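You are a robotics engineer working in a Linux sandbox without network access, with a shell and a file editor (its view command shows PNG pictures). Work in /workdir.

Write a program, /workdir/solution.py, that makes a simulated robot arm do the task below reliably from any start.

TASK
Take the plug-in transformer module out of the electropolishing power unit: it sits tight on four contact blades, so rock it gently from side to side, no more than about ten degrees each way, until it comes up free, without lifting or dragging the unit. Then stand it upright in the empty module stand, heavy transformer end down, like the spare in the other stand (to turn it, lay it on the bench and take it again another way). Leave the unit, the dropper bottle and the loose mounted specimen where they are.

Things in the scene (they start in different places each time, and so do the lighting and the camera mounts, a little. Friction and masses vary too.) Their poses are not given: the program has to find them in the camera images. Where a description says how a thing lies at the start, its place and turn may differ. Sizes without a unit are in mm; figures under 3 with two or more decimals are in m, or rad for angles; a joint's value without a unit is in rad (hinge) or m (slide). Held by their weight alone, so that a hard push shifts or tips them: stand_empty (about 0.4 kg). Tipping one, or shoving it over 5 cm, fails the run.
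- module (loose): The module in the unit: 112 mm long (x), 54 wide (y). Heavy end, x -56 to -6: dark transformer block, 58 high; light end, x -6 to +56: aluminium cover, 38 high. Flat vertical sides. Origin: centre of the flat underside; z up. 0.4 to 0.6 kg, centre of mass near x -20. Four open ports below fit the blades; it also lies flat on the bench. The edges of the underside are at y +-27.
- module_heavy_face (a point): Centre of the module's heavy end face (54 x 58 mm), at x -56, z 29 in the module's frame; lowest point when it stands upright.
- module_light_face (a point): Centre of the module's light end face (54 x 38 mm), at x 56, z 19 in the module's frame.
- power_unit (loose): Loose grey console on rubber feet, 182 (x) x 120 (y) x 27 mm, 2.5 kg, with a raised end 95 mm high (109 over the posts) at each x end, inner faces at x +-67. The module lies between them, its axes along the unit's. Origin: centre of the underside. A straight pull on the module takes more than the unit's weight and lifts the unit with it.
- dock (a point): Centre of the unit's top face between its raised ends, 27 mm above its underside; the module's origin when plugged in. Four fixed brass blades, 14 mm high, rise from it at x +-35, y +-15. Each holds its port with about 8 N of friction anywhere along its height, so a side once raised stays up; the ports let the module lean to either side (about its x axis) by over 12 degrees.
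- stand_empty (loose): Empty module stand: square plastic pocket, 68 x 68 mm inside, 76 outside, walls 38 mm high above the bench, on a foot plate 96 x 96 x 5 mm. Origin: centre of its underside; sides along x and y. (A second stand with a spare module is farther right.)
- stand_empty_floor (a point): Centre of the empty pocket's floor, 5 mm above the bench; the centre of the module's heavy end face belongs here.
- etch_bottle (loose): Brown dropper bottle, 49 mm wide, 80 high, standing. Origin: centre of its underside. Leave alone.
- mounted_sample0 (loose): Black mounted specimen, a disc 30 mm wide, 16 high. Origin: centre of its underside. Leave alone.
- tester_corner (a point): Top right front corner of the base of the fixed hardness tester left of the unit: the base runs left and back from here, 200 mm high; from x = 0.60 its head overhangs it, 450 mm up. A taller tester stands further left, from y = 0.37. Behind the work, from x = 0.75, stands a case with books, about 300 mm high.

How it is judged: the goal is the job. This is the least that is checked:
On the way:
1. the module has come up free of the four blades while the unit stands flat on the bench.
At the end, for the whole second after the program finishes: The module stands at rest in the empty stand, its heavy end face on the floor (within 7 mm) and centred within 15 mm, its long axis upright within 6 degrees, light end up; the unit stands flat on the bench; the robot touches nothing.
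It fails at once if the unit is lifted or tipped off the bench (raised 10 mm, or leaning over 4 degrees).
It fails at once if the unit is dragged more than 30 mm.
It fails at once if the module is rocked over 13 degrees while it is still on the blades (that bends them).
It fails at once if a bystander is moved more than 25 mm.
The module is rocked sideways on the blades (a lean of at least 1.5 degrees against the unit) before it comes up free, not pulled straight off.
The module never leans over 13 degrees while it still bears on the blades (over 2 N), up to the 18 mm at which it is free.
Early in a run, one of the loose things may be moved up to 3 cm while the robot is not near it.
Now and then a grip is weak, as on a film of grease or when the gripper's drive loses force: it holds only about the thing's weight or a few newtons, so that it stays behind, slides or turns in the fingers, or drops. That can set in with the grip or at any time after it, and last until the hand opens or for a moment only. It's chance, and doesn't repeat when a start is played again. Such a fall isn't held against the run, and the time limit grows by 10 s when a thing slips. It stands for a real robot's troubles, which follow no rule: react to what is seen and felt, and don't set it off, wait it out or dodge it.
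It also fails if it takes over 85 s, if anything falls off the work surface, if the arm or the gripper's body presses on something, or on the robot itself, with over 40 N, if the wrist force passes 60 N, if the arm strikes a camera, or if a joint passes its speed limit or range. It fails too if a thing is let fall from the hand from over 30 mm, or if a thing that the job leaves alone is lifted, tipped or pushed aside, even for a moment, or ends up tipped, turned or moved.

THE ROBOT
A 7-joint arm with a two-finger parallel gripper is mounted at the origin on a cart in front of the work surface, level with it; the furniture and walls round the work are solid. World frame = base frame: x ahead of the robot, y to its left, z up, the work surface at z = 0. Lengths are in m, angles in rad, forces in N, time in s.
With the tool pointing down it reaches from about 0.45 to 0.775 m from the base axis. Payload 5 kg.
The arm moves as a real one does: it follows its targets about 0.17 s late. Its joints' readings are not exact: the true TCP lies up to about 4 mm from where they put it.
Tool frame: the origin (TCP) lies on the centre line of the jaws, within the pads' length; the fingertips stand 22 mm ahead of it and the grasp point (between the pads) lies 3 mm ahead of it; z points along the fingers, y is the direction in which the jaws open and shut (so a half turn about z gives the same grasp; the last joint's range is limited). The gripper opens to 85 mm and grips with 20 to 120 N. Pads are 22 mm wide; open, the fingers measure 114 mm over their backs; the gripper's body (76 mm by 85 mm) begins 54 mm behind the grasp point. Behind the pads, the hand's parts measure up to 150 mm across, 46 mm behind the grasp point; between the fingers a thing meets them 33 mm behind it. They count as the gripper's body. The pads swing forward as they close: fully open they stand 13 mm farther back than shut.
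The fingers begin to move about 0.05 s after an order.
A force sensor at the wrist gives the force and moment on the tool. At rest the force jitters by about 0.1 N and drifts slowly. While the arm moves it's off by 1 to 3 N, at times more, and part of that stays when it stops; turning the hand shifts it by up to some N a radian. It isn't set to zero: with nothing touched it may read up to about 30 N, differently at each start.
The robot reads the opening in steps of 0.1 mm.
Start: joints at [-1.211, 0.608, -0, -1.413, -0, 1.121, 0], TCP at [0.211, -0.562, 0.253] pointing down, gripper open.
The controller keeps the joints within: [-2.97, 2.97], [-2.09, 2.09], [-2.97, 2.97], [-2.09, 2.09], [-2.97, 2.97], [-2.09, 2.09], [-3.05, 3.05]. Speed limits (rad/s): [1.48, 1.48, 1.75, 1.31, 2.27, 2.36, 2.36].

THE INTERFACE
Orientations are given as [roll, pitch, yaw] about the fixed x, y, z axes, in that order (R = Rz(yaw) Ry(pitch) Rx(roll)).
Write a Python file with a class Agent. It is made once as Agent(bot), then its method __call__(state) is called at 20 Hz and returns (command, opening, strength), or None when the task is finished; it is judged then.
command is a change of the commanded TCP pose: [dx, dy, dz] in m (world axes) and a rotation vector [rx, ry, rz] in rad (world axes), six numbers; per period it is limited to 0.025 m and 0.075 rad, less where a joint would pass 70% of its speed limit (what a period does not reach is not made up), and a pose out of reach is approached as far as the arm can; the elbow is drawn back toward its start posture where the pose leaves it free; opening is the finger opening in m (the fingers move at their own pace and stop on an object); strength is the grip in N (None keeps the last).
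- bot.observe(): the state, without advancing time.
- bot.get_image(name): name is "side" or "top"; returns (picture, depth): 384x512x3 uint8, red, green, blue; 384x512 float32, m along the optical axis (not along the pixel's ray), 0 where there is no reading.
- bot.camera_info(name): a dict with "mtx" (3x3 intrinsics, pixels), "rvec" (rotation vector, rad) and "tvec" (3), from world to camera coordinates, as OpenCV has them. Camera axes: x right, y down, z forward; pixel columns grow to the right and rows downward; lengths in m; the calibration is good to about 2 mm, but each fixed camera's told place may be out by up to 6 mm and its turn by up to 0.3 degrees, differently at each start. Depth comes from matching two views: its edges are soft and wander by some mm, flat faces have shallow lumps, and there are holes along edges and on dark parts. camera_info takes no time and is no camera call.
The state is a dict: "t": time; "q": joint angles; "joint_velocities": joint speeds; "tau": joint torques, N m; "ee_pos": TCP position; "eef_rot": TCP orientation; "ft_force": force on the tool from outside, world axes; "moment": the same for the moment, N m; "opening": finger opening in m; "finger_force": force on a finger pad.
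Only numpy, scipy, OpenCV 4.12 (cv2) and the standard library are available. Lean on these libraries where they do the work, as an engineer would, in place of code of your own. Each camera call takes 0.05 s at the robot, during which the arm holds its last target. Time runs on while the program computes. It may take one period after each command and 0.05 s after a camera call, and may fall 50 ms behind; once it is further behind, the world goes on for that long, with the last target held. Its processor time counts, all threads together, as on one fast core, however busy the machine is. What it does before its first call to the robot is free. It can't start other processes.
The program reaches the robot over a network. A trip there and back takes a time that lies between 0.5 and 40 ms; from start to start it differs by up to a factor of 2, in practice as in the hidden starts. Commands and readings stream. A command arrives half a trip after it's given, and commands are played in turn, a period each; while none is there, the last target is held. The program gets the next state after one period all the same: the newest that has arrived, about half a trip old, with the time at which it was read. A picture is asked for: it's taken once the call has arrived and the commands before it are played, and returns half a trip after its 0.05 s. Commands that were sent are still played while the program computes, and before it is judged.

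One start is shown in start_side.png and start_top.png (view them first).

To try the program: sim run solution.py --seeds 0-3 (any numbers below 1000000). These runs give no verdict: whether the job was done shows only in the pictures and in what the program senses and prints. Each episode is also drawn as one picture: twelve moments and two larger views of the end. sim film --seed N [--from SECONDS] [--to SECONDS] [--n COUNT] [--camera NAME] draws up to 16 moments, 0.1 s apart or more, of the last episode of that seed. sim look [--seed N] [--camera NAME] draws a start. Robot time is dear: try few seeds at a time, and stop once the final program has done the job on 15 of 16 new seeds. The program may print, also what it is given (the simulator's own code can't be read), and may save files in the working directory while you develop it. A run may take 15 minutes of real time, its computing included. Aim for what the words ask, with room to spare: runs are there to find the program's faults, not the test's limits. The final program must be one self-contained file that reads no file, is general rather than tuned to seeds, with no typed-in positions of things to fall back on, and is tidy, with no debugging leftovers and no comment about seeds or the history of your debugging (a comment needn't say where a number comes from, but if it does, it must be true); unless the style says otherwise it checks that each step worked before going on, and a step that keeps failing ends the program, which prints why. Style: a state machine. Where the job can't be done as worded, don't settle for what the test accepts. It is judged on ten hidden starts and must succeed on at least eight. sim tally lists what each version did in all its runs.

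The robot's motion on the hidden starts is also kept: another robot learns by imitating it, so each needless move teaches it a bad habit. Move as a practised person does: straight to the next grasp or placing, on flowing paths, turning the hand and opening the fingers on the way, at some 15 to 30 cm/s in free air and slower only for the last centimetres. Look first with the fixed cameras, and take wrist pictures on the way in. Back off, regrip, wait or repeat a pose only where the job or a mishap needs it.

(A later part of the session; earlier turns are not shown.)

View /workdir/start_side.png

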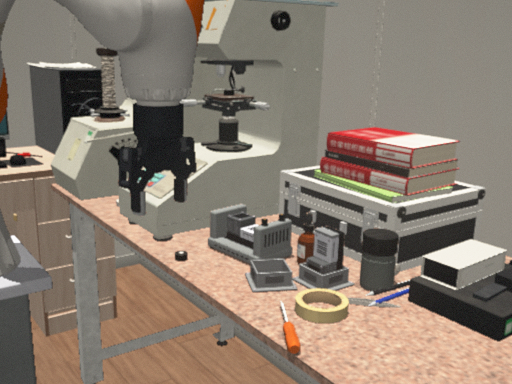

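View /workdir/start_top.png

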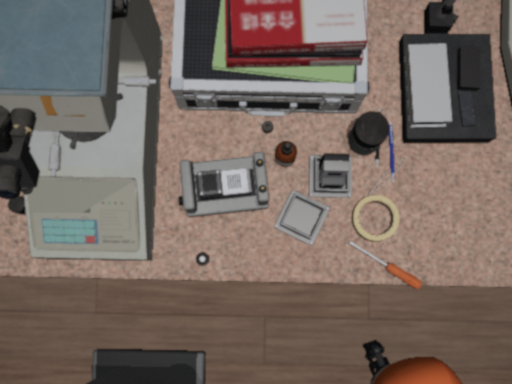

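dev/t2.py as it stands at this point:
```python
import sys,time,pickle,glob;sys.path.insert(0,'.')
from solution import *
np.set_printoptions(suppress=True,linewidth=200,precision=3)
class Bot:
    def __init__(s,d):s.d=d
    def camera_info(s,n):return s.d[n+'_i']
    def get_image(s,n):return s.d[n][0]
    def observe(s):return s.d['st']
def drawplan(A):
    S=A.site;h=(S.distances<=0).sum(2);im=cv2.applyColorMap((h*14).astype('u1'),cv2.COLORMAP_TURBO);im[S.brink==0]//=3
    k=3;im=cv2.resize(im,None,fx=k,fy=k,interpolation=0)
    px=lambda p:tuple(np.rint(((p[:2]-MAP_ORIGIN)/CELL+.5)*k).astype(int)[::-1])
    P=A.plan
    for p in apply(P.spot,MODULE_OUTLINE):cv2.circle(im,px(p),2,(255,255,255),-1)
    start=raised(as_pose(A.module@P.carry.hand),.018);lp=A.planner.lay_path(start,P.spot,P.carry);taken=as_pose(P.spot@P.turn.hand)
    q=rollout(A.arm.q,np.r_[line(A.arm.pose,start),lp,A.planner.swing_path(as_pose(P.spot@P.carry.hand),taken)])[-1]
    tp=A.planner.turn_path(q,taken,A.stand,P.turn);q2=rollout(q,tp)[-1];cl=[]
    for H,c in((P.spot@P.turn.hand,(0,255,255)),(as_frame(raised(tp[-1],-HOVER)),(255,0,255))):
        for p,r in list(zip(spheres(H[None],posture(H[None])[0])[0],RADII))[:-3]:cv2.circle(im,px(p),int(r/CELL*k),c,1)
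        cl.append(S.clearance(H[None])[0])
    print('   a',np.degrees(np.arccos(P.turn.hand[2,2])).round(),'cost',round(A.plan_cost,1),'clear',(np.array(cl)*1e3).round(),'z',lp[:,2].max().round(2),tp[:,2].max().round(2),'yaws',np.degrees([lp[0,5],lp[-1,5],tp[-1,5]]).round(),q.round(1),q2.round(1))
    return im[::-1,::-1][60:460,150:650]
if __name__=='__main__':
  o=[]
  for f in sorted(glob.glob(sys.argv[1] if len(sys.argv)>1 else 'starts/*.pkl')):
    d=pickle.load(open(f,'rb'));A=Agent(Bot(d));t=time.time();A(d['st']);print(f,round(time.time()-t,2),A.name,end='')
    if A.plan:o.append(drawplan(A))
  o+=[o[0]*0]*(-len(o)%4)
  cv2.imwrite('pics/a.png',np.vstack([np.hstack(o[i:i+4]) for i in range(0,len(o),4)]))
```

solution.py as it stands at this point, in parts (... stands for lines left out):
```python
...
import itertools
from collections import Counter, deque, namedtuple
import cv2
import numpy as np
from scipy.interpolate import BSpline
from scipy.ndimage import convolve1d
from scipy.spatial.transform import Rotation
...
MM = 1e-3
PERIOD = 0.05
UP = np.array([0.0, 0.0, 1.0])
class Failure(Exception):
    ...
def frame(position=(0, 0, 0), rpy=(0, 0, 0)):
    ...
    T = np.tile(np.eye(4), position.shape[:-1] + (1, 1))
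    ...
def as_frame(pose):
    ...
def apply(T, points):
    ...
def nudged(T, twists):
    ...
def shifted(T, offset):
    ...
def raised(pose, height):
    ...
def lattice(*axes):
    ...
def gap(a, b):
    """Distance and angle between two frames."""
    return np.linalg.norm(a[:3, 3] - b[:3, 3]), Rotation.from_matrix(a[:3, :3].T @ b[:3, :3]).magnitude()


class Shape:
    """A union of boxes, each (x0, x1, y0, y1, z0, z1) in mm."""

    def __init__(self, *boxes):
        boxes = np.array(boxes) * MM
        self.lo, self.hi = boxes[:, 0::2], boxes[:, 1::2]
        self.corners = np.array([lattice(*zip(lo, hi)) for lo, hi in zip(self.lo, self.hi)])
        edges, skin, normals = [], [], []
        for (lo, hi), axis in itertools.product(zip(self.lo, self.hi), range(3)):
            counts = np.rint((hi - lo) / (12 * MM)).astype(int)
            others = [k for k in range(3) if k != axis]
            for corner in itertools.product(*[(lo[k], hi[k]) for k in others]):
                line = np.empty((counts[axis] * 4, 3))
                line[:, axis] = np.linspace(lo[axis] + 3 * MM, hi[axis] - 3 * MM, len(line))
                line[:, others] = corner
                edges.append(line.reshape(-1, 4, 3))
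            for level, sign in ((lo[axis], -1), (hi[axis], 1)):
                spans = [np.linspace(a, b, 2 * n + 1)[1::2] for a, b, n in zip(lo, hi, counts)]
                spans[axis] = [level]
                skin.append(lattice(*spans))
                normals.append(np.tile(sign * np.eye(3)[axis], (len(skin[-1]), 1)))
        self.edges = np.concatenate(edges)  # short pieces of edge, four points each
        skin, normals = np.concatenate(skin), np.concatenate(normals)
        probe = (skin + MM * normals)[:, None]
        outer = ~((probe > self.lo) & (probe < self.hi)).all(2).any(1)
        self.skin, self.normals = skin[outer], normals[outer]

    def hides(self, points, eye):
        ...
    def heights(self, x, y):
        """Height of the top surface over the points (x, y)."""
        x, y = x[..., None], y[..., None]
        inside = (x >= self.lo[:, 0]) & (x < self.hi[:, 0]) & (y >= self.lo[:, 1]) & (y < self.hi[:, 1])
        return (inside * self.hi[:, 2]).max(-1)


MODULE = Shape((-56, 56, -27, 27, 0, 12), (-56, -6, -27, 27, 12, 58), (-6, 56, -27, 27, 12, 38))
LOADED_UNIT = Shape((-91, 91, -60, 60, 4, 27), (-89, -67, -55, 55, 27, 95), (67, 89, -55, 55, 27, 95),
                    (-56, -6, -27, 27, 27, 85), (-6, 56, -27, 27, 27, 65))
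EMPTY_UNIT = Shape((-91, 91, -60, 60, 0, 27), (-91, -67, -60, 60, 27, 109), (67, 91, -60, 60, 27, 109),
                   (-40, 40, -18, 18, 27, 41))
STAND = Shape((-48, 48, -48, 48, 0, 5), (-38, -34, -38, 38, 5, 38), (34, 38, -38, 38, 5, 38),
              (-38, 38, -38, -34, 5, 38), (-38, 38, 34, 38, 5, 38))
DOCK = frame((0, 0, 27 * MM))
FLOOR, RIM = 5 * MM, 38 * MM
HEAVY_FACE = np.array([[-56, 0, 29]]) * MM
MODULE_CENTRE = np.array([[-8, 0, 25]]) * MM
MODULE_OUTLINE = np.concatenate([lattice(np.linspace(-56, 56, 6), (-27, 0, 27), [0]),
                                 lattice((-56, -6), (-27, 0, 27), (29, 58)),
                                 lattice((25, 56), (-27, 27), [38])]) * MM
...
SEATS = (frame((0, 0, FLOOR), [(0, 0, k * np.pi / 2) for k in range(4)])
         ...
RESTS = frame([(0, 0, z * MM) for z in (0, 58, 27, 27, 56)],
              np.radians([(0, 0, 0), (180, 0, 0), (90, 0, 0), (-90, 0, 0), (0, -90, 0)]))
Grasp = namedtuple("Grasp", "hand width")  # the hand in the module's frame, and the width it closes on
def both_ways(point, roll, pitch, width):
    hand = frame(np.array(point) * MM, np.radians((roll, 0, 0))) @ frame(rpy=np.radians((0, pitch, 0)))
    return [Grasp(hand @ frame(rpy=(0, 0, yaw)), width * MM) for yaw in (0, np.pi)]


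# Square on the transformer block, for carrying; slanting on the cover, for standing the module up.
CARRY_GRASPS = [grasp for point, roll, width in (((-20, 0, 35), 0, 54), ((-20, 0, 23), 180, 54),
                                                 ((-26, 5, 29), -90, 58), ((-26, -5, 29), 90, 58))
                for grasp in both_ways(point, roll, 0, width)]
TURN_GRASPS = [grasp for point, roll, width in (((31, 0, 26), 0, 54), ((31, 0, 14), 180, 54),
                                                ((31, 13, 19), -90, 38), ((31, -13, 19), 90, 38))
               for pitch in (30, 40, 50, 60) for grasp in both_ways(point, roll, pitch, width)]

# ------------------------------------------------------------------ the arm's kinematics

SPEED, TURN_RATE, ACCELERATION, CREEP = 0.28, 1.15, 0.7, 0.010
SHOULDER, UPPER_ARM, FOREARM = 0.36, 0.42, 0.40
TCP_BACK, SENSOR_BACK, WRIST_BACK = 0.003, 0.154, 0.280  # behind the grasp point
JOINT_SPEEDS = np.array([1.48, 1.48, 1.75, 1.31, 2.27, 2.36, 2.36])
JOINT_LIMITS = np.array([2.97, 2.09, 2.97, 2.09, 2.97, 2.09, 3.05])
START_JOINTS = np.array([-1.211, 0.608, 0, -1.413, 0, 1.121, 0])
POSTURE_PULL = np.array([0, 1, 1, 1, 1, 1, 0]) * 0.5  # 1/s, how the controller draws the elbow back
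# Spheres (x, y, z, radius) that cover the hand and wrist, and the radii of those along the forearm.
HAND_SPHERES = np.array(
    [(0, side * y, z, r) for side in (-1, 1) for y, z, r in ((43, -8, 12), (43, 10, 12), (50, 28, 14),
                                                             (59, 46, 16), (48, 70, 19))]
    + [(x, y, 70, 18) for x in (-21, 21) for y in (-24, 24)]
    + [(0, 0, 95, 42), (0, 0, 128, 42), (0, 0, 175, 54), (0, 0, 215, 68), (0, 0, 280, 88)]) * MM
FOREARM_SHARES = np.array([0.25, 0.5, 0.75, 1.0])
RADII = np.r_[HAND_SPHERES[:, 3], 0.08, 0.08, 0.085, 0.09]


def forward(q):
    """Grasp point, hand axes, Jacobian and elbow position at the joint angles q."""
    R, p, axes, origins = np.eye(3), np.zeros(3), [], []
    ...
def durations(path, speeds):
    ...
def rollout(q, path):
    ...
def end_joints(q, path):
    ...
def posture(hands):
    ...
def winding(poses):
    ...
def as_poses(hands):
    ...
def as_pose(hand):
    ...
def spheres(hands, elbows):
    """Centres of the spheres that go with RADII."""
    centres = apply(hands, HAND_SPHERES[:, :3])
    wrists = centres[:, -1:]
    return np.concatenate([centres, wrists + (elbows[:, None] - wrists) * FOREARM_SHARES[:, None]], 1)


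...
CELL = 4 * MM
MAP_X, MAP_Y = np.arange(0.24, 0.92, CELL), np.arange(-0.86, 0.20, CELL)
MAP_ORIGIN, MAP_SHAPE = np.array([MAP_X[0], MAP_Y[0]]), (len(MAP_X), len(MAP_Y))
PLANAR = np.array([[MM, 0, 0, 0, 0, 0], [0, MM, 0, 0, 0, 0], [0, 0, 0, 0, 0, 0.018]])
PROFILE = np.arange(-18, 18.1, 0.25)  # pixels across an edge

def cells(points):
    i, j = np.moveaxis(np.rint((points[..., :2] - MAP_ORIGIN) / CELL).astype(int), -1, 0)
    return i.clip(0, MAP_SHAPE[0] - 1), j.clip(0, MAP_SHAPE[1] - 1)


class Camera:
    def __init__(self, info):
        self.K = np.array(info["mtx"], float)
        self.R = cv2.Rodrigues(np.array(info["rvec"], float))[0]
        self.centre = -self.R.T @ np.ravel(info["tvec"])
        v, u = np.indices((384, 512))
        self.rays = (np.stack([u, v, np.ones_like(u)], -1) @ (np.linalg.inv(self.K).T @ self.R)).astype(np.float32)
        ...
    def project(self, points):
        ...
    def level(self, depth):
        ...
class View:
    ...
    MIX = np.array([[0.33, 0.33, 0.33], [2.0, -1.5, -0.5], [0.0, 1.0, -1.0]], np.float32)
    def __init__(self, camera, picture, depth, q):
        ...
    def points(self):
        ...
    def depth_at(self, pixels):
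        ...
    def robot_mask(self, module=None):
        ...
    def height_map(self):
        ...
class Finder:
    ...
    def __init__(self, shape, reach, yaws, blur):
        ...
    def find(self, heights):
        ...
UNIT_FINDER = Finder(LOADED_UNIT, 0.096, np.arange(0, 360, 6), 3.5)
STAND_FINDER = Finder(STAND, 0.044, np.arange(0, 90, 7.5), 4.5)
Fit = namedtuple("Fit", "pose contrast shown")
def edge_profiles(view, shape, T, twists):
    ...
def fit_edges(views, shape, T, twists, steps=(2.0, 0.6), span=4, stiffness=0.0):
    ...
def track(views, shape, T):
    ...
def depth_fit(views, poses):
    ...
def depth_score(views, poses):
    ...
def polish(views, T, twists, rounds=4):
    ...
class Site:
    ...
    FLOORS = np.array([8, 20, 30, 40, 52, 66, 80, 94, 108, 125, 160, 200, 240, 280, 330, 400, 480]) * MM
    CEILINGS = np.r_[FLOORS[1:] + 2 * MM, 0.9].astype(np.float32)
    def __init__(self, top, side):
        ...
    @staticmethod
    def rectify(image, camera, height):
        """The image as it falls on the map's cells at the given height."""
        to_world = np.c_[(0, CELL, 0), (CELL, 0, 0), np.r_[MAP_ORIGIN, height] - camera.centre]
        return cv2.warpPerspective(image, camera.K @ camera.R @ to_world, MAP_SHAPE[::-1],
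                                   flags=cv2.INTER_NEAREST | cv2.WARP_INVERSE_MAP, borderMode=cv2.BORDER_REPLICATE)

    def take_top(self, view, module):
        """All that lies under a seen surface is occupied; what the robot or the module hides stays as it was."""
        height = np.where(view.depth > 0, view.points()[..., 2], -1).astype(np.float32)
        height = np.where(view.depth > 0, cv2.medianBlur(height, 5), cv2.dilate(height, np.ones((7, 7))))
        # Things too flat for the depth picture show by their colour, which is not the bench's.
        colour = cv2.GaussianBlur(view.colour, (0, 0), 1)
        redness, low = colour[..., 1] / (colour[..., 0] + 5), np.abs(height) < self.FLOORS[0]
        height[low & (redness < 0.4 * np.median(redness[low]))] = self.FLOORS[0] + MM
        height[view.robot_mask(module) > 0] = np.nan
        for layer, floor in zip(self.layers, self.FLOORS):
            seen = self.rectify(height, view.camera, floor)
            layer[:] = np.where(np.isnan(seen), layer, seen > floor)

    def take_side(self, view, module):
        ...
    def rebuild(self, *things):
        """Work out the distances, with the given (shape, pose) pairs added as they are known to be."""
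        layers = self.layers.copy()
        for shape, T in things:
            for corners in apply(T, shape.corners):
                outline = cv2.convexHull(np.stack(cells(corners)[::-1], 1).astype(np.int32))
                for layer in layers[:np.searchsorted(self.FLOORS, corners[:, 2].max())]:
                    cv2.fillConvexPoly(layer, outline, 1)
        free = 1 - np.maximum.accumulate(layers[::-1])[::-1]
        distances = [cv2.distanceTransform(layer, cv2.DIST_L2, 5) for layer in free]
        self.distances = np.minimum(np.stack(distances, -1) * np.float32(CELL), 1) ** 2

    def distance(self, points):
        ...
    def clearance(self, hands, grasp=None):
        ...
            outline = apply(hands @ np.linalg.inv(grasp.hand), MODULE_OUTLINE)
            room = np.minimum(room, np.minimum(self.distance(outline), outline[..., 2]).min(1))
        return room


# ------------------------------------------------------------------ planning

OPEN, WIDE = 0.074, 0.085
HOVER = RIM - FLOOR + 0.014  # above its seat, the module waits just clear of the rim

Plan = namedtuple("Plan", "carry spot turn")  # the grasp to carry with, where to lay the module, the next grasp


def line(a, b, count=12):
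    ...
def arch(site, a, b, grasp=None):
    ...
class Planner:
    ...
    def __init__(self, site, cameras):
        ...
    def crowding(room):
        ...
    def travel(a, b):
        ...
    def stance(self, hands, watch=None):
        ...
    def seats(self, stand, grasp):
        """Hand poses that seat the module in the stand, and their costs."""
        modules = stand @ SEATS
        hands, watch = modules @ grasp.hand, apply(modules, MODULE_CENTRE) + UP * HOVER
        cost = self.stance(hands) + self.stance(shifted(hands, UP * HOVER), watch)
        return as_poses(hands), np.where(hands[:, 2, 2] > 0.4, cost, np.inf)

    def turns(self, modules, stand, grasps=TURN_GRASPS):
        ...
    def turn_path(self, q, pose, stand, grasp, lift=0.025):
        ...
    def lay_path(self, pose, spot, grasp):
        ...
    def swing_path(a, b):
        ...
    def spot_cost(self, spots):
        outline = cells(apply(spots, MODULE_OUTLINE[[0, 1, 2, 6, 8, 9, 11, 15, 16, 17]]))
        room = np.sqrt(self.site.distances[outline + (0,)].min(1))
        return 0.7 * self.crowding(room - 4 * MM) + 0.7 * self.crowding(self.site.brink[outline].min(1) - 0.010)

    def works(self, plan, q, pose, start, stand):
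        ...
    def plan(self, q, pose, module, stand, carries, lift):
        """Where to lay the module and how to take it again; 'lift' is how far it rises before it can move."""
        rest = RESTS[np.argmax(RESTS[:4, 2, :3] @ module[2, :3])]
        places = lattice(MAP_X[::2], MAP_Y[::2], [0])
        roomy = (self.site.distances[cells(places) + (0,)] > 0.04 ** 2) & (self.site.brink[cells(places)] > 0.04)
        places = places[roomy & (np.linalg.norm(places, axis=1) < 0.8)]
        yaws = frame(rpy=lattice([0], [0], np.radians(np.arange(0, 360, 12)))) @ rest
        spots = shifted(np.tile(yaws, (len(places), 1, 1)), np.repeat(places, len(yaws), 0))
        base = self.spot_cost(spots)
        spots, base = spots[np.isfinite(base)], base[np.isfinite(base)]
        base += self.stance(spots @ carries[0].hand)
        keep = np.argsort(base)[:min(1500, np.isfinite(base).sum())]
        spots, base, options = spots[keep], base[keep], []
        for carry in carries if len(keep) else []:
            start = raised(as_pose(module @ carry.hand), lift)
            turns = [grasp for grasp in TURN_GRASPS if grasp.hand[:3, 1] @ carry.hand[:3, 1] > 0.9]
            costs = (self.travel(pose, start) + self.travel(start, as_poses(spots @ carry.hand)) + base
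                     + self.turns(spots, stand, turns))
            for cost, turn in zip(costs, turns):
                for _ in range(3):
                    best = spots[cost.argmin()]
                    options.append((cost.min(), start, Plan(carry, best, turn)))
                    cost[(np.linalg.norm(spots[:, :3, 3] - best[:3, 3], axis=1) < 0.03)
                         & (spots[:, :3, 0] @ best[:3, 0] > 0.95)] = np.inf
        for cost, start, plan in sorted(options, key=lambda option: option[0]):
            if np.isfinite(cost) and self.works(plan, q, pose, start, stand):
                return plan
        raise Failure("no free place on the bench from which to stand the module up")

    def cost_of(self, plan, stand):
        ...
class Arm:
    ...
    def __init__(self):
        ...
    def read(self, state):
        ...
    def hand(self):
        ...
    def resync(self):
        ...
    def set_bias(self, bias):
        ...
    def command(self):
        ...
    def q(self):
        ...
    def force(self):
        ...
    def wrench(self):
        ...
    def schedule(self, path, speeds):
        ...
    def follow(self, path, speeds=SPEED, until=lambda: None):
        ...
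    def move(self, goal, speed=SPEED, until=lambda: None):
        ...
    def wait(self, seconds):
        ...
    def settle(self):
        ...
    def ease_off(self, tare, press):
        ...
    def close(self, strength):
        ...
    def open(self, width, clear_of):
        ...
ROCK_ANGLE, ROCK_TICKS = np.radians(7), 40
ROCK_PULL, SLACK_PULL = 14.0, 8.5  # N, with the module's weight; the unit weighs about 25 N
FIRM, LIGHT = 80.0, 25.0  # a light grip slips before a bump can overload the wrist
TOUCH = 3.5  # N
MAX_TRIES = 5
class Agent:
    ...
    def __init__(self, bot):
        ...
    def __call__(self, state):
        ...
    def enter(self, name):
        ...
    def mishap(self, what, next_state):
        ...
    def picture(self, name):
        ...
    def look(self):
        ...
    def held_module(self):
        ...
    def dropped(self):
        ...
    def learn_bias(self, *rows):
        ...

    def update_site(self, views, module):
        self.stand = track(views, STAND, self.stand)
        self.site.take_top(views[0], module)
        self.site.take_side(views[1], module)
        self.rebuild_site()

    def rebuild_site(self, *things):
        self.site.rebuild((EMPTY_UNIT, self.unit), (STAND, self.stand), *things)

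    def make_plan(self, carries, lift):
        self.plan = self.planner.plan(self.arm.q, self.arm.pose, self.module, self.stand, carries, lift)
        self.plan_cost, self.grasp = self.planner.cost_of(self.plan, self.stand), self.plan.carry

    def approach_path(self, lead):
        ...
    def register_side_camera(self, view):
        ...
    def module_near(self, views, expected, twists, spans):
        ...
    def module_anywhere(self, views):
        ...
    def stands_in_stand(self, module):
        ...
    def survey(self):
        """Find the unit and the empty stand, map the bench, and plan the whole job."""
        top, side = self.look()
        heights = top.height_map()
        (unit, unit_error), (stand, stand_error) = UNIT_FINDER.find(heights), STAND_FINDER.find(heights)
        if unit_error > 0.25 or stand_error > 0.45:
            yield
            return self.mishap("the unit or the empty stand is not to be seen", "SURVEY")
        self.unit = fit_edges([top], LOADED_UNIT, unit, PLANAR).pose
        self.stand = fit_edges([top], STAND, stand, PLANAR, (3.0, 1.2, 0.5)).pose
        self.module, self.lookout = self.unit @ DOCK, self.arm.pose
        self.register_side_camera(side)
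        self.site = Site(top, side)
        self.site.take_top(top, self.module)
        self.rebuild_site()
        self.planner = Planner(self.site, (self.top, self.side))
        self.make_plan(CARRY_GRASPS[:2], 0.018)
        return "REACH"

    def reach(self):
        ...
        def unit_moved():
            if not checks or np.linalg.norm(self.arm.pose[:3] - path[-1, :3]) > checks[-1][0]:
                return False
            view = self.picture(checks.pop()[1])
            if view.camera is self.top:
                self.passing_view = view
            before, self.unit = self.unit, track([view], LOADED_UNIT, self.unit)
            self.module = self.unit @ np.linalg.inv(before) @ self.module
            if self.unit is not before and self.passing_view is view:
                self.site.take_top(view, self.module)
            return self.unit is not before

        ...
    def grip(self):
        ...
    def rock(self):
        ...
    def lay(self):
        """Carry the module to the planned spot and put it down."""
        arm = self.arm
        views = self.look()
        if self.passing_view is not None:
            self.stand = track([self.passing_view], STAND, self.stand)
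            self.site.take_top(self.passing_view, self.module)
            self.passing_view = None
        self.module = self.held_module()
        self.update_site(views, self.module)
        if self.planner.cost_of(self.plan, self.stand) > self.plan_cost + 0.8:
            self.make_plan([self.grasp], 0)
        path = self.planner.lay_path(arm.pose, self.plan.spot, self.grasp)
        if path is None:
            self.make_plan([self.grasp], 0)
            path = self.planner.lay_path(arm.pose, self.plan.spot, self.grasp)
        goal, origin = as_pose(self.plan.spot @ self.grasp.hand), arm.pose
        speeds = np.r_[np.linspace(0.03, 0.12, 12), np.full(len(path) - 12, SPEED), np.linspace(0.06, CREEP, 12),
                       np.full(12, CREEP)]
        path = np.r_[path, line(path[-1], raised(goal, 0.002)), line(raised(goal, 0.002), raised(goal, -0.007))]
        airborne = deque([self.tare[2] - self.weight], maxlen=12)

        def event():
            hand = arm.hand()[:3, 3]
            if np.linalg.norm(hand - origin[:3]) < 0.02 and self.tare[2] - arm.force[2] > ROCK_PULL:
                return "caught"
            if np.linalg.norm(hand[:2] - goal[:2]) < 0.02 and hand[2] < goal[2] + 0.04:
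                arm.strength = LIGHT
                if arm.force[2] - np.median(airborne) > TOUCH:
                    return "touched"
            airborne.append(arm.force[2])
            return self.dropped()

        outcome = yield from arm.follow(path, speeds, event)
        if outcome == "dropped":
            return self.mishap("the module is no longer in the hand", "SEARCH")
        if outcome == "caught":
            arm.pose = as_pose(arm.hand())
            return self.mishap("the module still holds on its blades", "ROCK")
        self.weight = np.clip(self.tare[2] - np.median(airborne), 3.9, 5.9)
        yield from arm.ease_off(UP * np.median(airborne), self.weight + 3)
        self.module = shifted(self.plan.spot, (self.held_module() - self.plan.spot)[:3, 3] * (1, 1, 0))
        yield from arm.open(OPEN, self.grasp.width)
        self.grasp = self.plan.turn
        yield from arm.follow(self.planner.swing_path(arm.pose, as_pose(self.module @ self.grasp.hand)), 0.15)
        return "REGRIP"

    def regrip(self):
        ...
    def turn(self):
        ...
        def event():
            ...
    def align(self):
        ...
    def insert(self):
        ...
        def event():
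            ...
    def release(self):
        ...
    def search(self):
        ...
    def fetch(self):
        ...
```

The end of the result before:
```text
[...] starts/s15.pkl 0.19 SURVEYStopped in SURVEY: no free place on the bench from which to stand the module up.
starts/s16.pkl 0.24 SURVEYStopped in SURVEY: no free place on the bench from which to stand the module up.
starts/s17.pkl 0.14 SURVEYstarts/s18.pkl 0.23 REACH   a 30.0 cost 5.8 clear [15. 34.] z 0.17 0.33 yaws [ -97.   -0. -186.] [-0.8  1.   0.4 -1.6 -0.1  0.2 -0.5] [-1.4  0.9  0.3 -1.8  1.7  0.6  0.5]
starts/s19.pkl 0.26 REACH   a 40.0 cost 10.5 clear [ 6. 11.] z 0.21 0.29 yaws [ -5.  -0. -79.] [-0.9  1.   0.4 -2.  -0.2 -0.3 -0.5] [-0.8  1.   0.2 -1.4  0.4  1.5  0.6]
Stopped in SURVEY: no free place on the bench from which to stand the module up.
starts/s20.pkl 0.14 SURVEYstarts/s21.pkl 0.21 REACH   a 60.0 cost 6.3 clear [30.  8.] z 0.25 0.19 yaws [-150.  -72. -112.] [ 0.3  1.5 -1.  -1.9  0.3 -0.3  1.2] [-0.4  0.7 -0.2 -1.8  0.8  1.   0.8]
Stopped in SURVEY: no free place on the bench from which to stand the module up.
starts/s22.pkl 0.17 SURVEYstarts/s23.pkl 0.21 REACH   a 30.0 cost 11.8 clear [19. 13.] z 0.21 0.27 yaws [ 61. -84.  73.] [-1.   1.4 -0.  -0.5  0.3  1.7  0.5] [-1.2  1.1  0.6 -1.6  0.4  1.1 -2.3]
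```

```bash
cd /workdir; cat > dev/ed.py <<'E'
class Ed:
    def __init__(s,f='solution.py'):s.f=f;s.s=open(f).read()
    def between(s,a,b,new):
        i=s.s.index(a);j=s.s.index(b,i);s.s=s.s[:i]+new+s.s[j:]
    def rep(s,a,b):
        assert a in s.s,a
        s.s=s.s.replace(a,b)
    def save(s):open(s.f,'w').write(s.s)
E
python3 - <<'E'
import sys;sys.path.insert(0,'dev')
from ed import Ed
e=Ed()
e.between("EMPTY_UNIT =","STAND =",'''EMPTY_UNIT = Shape((-91, 91, -60, 60, 0, 27), (-91, -67, -58, 58, 27, 95), (67, 91, -58, 58, 27, 95),
                   (70, 86, -38, 38, 95, 109), (-100, -91, -48, -22, 27, 95), (-40, 40, -18, 18, 27, 41))
''')
e.between("# Spheres (x","FOREARM_SHARES",'''# Spheres (x, y, z, radius) that cover the wrist and the hand, its jaws at OPEN.
HAND_SPHERES = np.array(
    [(0, side * y, z, r) for side in (-1, 1)
     for y, z, r in ((39, -3, 12), (39, 13, 12), (46, 27, 13), (54, 39, 13), (57, 62, 12), (58, 85, 12), (24, 50, 19))]
    + [(x, y, 72, 18) for x in (-20, 20) for y in (-24, 24)]
    + [(0, 0, 97, 42), (0, 0, 128, 41), (0, 0, 178, 54), (0, 0, 220, 66), (0, 0, 280, 86)]) * MM
''')
e.rep("OPEN, WIDE = 0.074, 0.085","OPEN, WIDE = 0.066, 0.085")
e.rep("for pitch in (30, 40, 50, 60)","for pitch in (22, 30, 40, 50, 60)")
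e.rep("(31, 0, 26)","(31, 0, 25)")
e.rep("hands[:, 2, 2] > 0.4, cost","hands[:, 2, 2] > 0.33, cost")
e.between("    FLOORS =","    def __init__",'''    LEVELS = np.array([7, 18, 27, 38, 50, 62, 74, 85, 95, 109, 128, 160, 200, 240, 280, 330, 400, 480, 900]) * MM
    FLOORS, CEILINGS = LEVELS[:-1], LEVELS[1:].astype(np.float32)

''')
e.rep('''    def take_top(self, view, module):
        """All that lies under a seen surface is occupied; what the robot or the module hides stays as it was."""''','''    def take_top(self, view, module, things):
        """All that lies under a seen surface is occupied; what the robot or the module hides stays as it was.

        The known (shape, pose) things are left out: their outlines in the depth picture are blurred."""''')
e.rep('''        height[view.robot_mask(module) > 0] = np.nan
''','''        known = np.zeros(height.shape, np.uint8)
        for shape, T in things:
            outline = cv2.convexHull(np.rint(view.camera.project(apply(T, shape.corners.reshape(-1, 3)))[0]).astype(np.int32))
            cv2.fillConvexPoly(known, outline, 1)
        height[cv2.dilate(known, cv2.getStructuringElement(cv2.MORPH_ELLIPSE, (9, 9))) > 0] = 0
        height[view.robot_mask(module) > 0] = np.nan
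''')
e.rep("np.searchsorted(self.FLOORS, corners[:, 2].max())]","max(np.searchsorted(self.FLOORS, corners[:, 2].max() - MM), 1)]")
e.rep("take_top(views[0], module)","take_top(views[0], module, self.things())")
e.rep("take_top(top, self.module)","take_top(top, self.module, self.things())")
e.rep("take_top(view, self.module)","take_top(view, self.module, self.things())")
e.rep("take_top(self.passing_view, self.module)","take_top(self.passing_view, self.module, self.things())")
e.rep('''    def rebuild_site(self, *things):
        self.site.rebuild((EMPTY_UNIT, self.unit), (STAND, self.stand), *things)''','''    def things(self):
        return (EMPTY_UNIT, self.unit), (STAND, self.stand)

    def rebuild_site(self, *more):
        self.site.rebuild(*self.things(), *more)''')
e.rep("> 0.04 ** 2) & (self.site.brink[cells(places)] > 0.04)","> 0.033 ** 2) & (self.site.brink[cells(places)] > 0.035)")
e.rep("crowding(room - 4 * MM)","crowding(room - 2 * MM)");e.rep(".min(1) - 0.010)",".min(1) - 0.006)")
e.save()
e=Ed('dev/t2.py')
e.rep("    P=A.plan\n","    P=A.plan\n    if P is None:print();return im[::-1,::-1][60:460,150:650]\n");e.rep("if A.plan:o.append","o.append");e.rep("%4)","%6)");e.rep("i+4]","i+6]");e.rep("len(o),4)","len(o),6)");e.rep("[60:460,150:650]","[70:440,170:570]");e.save()
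E
OMP_NUM_THREADS=1 python3 dev/t2.py | grep -v Stopp
```

View /workdir/pics/a.png

```text
starts/s00.pkl 0.2 REACH   a 22.0 cost 7.6 clear [14. 36.] z 0.33 0.21 yaws [  23.   24. -168.] [-1.   0.9  0.5 -1.9 -0.   0.3 -1.1] [-1.4  1.1  0.3 -1.4  1.2  1.   0.8]
starts/s01.pkl 0.21 REACH   a 22.0 cost 3.0 clear [28. 41.] z 0.33 0.16 yaws [-71. -96.  -7.] [-0.9  1.   0.2 -1.5  0.2  0.9  0.8] [-1.8  1.2  0.8 -1.7 -1.7 -0.5  0.4]
starts/s02.pkl 0.22 REACH   a 22.0 cost 7.2 clear [ 9. 18.] z 0.33 0.19 yaws [12. 84. 79.] [-0.6  1.4  0.3 -0.6  0.   1.4 -2. ] [ 0.1  1.2 -0.7 -1.6 -0.9  0.7 -0.8]
starts/s03.pkl 0.22 REACH   a 50.0 cost 3.7 clear [38. 33.] z 0.33 0.21 yaws [ -47.   12. -109.] [-1.8  1.3  0.9 -1.8 -0.   0.2 -1.6] [-0.8  0.7  0.  -1.8  0.7  1.1  0.7]
starts/s04.pkl 0.19 REACH   a 30.0 cost 6.2 clear [37. 24.] z 0.33 0.16 yaws [-125.  -84.   73.] [-1.   1.4  0.1 -0.7  0.1  1.6  0.5] [-1.5  1.3  1.  -1.5 -0.   1.2 -2. ]
starts/s05.pkl 0.21 SURVEY
starts/s06.pkl 0.2 REACH   a 30.0 cost 5.1 clear [29. 29.] z 0.33 0.16 yaws [ 20. -84. -99.] [-0.9  1.1  0.1 -1.3  0.2  1.2  0.5] [ 0.1  1.2 -0.9 -1.5 -0.5  0.5  1.9]
starts/s07.pkl 0.25 REACH   a 40.0 cost 4.7 clear [31. 24.] z 0.33 0.19 yaws [-13.  72. 108.] [-0.2  1.1 -0.4 -1.4 -0.5  0.6 -1.2] [-0.8  1.   0.3 -1.4  0.3  1.5 -2.6]
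starts/s08.pkl 0.19 REACH   a 22.0 cost 8.6 clear [12. 41.] z 0.17 0.21 yaws [ 44. -48.  -2.] [-0.5  1.1  0.  -1.3  0.1  1.2  0.3] [-1.9  1.5  1.2 -1.6 -0.1  0.2 -1.5]
starts/s09.pkl 0.24 REACH   a 30.0 cost 9.6 clear [10. 28.] z 0.31 0.21 yaws [-45. -12. 107.] [-0.5  0.9  0.1 -1.7 -0.1 -0.  -0.1] [-0.3  0.9 -0.3 -1.9 -2.1  0.6 -0.3]
starts/s10.pkl 0.23 REACH   a 30.0 cost 9.2 clear [12. 40.] z 0.33 0.19 yaws [  13. -132.   21.] [-0.9  1.2  0.2 -1.2  0.4  0.9  1.2] [-1.8  1.5  1.3 -1.6 -0.4  0.6 -1.3]
starts/s11.pkl 0.28 REACH   a 22.0 cost 10.7 clear [ 5. 19.] z 0.21 0.25 yaws [-116.  -24.   69.] [-0.4  1.3  0.2 -0.7 -0.1  1.5  0.1] [-1.4  1.1  0.7 -1.7  0.4  1.1 -2.3]
starts/s12.pkl 0.13 SURVEY
starts/s13.pkl 0.19 REACH   a 30.0 cost 8.2 clear [15. 27.] z 0.33 0.15 yaws [ -65.  -84. -118.] [-0.1  1.  -0.6 -1.9 -0.1  0.1  1.2] [-1.   0.9  0.2 -1.8  0.9  1.1  0.6]
starts/s14.pkl 0.19 REACH   a 40.0 cost 9.8 clear [ 5. 34.] z 0.33 0.23 yaws [ 33.  36. -70.] [-1.3  1.3  0.5 -1.   0.2  1.  -1.9] [-0.6  1.  -0.  -1.3  0.4  1.6  0.4]
starts/s15.pkl 0.26 REACH   a 40.0 cost 5.8 clear [23. 17.] z 0.31 0.19 yaws [-179.   -0.  -83.] [-0.8  1.   0.4 -1.9 -0.3 -0.3 -0.4] [-0.8  1.   0.1 -1.4  0.5  1.5  0.5]
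starts/s16.pkl 0.25 REACH   a 30.0 cost 8.3 clear [18. 19.] z 0.21 0.16 yaws [ -14.   -0. -135.] [-0.7  1.   0.3 -1.6 -0.1  0.1 -0.5] [-1.   0.9  0.3 -1.6  1.1  1.   0.7]
starts/s17.pkl 0.19 REACH   a 22.0 cost 9.9 clear [10.  7.] z 0.09 0.21 yaws [ -2. -12. -84.] [-0.4  0.8  0.1 -1.9 -0.1  0.1 -0. ] [-0.8  1.1  0.1 -1.3  0.6  1.7  0.5]
starts/s18.pkl 0.24 REACH   a 30.0 cost 4.6 clear [18. 18.] z 0.33 0.21 yaws [-97.  24.  84.] [-0.9  1.1  0.5 -1.4  0.1  0.4 -1.2] [-0.1  1.  -0.4 -1.7 -1.3  0.7 -0.7]
starts/s19.pkl 0.25 REACH   a 40.0 cost 4.7 clear [16. 23.] z 0.23 0.25 yaws [ -5. -12. -79.] [-0.5  0.9  0.2 -1.9 -0.1 -0.4 -0.1] [-0.7  1.   0.1 -1.4  0.5  1.5  0.5]
starts/s20.pkl 0.22 REACH   a 22.0 cost 7.7 clear [12. 41.] z 0.33 0.23 yaws [ -1. -96.  28.] [-0.6  1.4  0.1 -0.6  0.2  1.4  1.1] [-1.7  1.5  1.2 -1.4 -0.1  0.8 -1.7]
starts/s21.pkl 0.24 REACH   a 40.0 cost 3.0 clear [32. 19.] z 0.33 0.15 yaws [-150.  -84. -112.] [ 0.1  1.1 -0.7 -1.8 -0.2  0.1  1.4] [-0.9  0.8  0.2 -1.8  0.8  1.1  0.7]
starts/s22.pkl 0.22 REACH   a 60.0 cost 7.6 clear [ 5. 25.] z 0.33 0.23 yaws [-75.  24. -83.] [-1.4  1.5  1.  -1.5  0.   0.2 -1.7] [-0.4  0.8 -0.2 -1.6  0.5  1.2  0.6]
starts/s23.pkl 0.19 REACH   a 30.0 cost 6.8 clear [31. 26.] z 0.33 0.29 yaws [ 61. -96.  73.] [-1.   1.3  0.  -0.7  0.3  1.5  0.6] [-1.2  1.1  0.6 -1.6  0.4  1.1 -2.3]
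```

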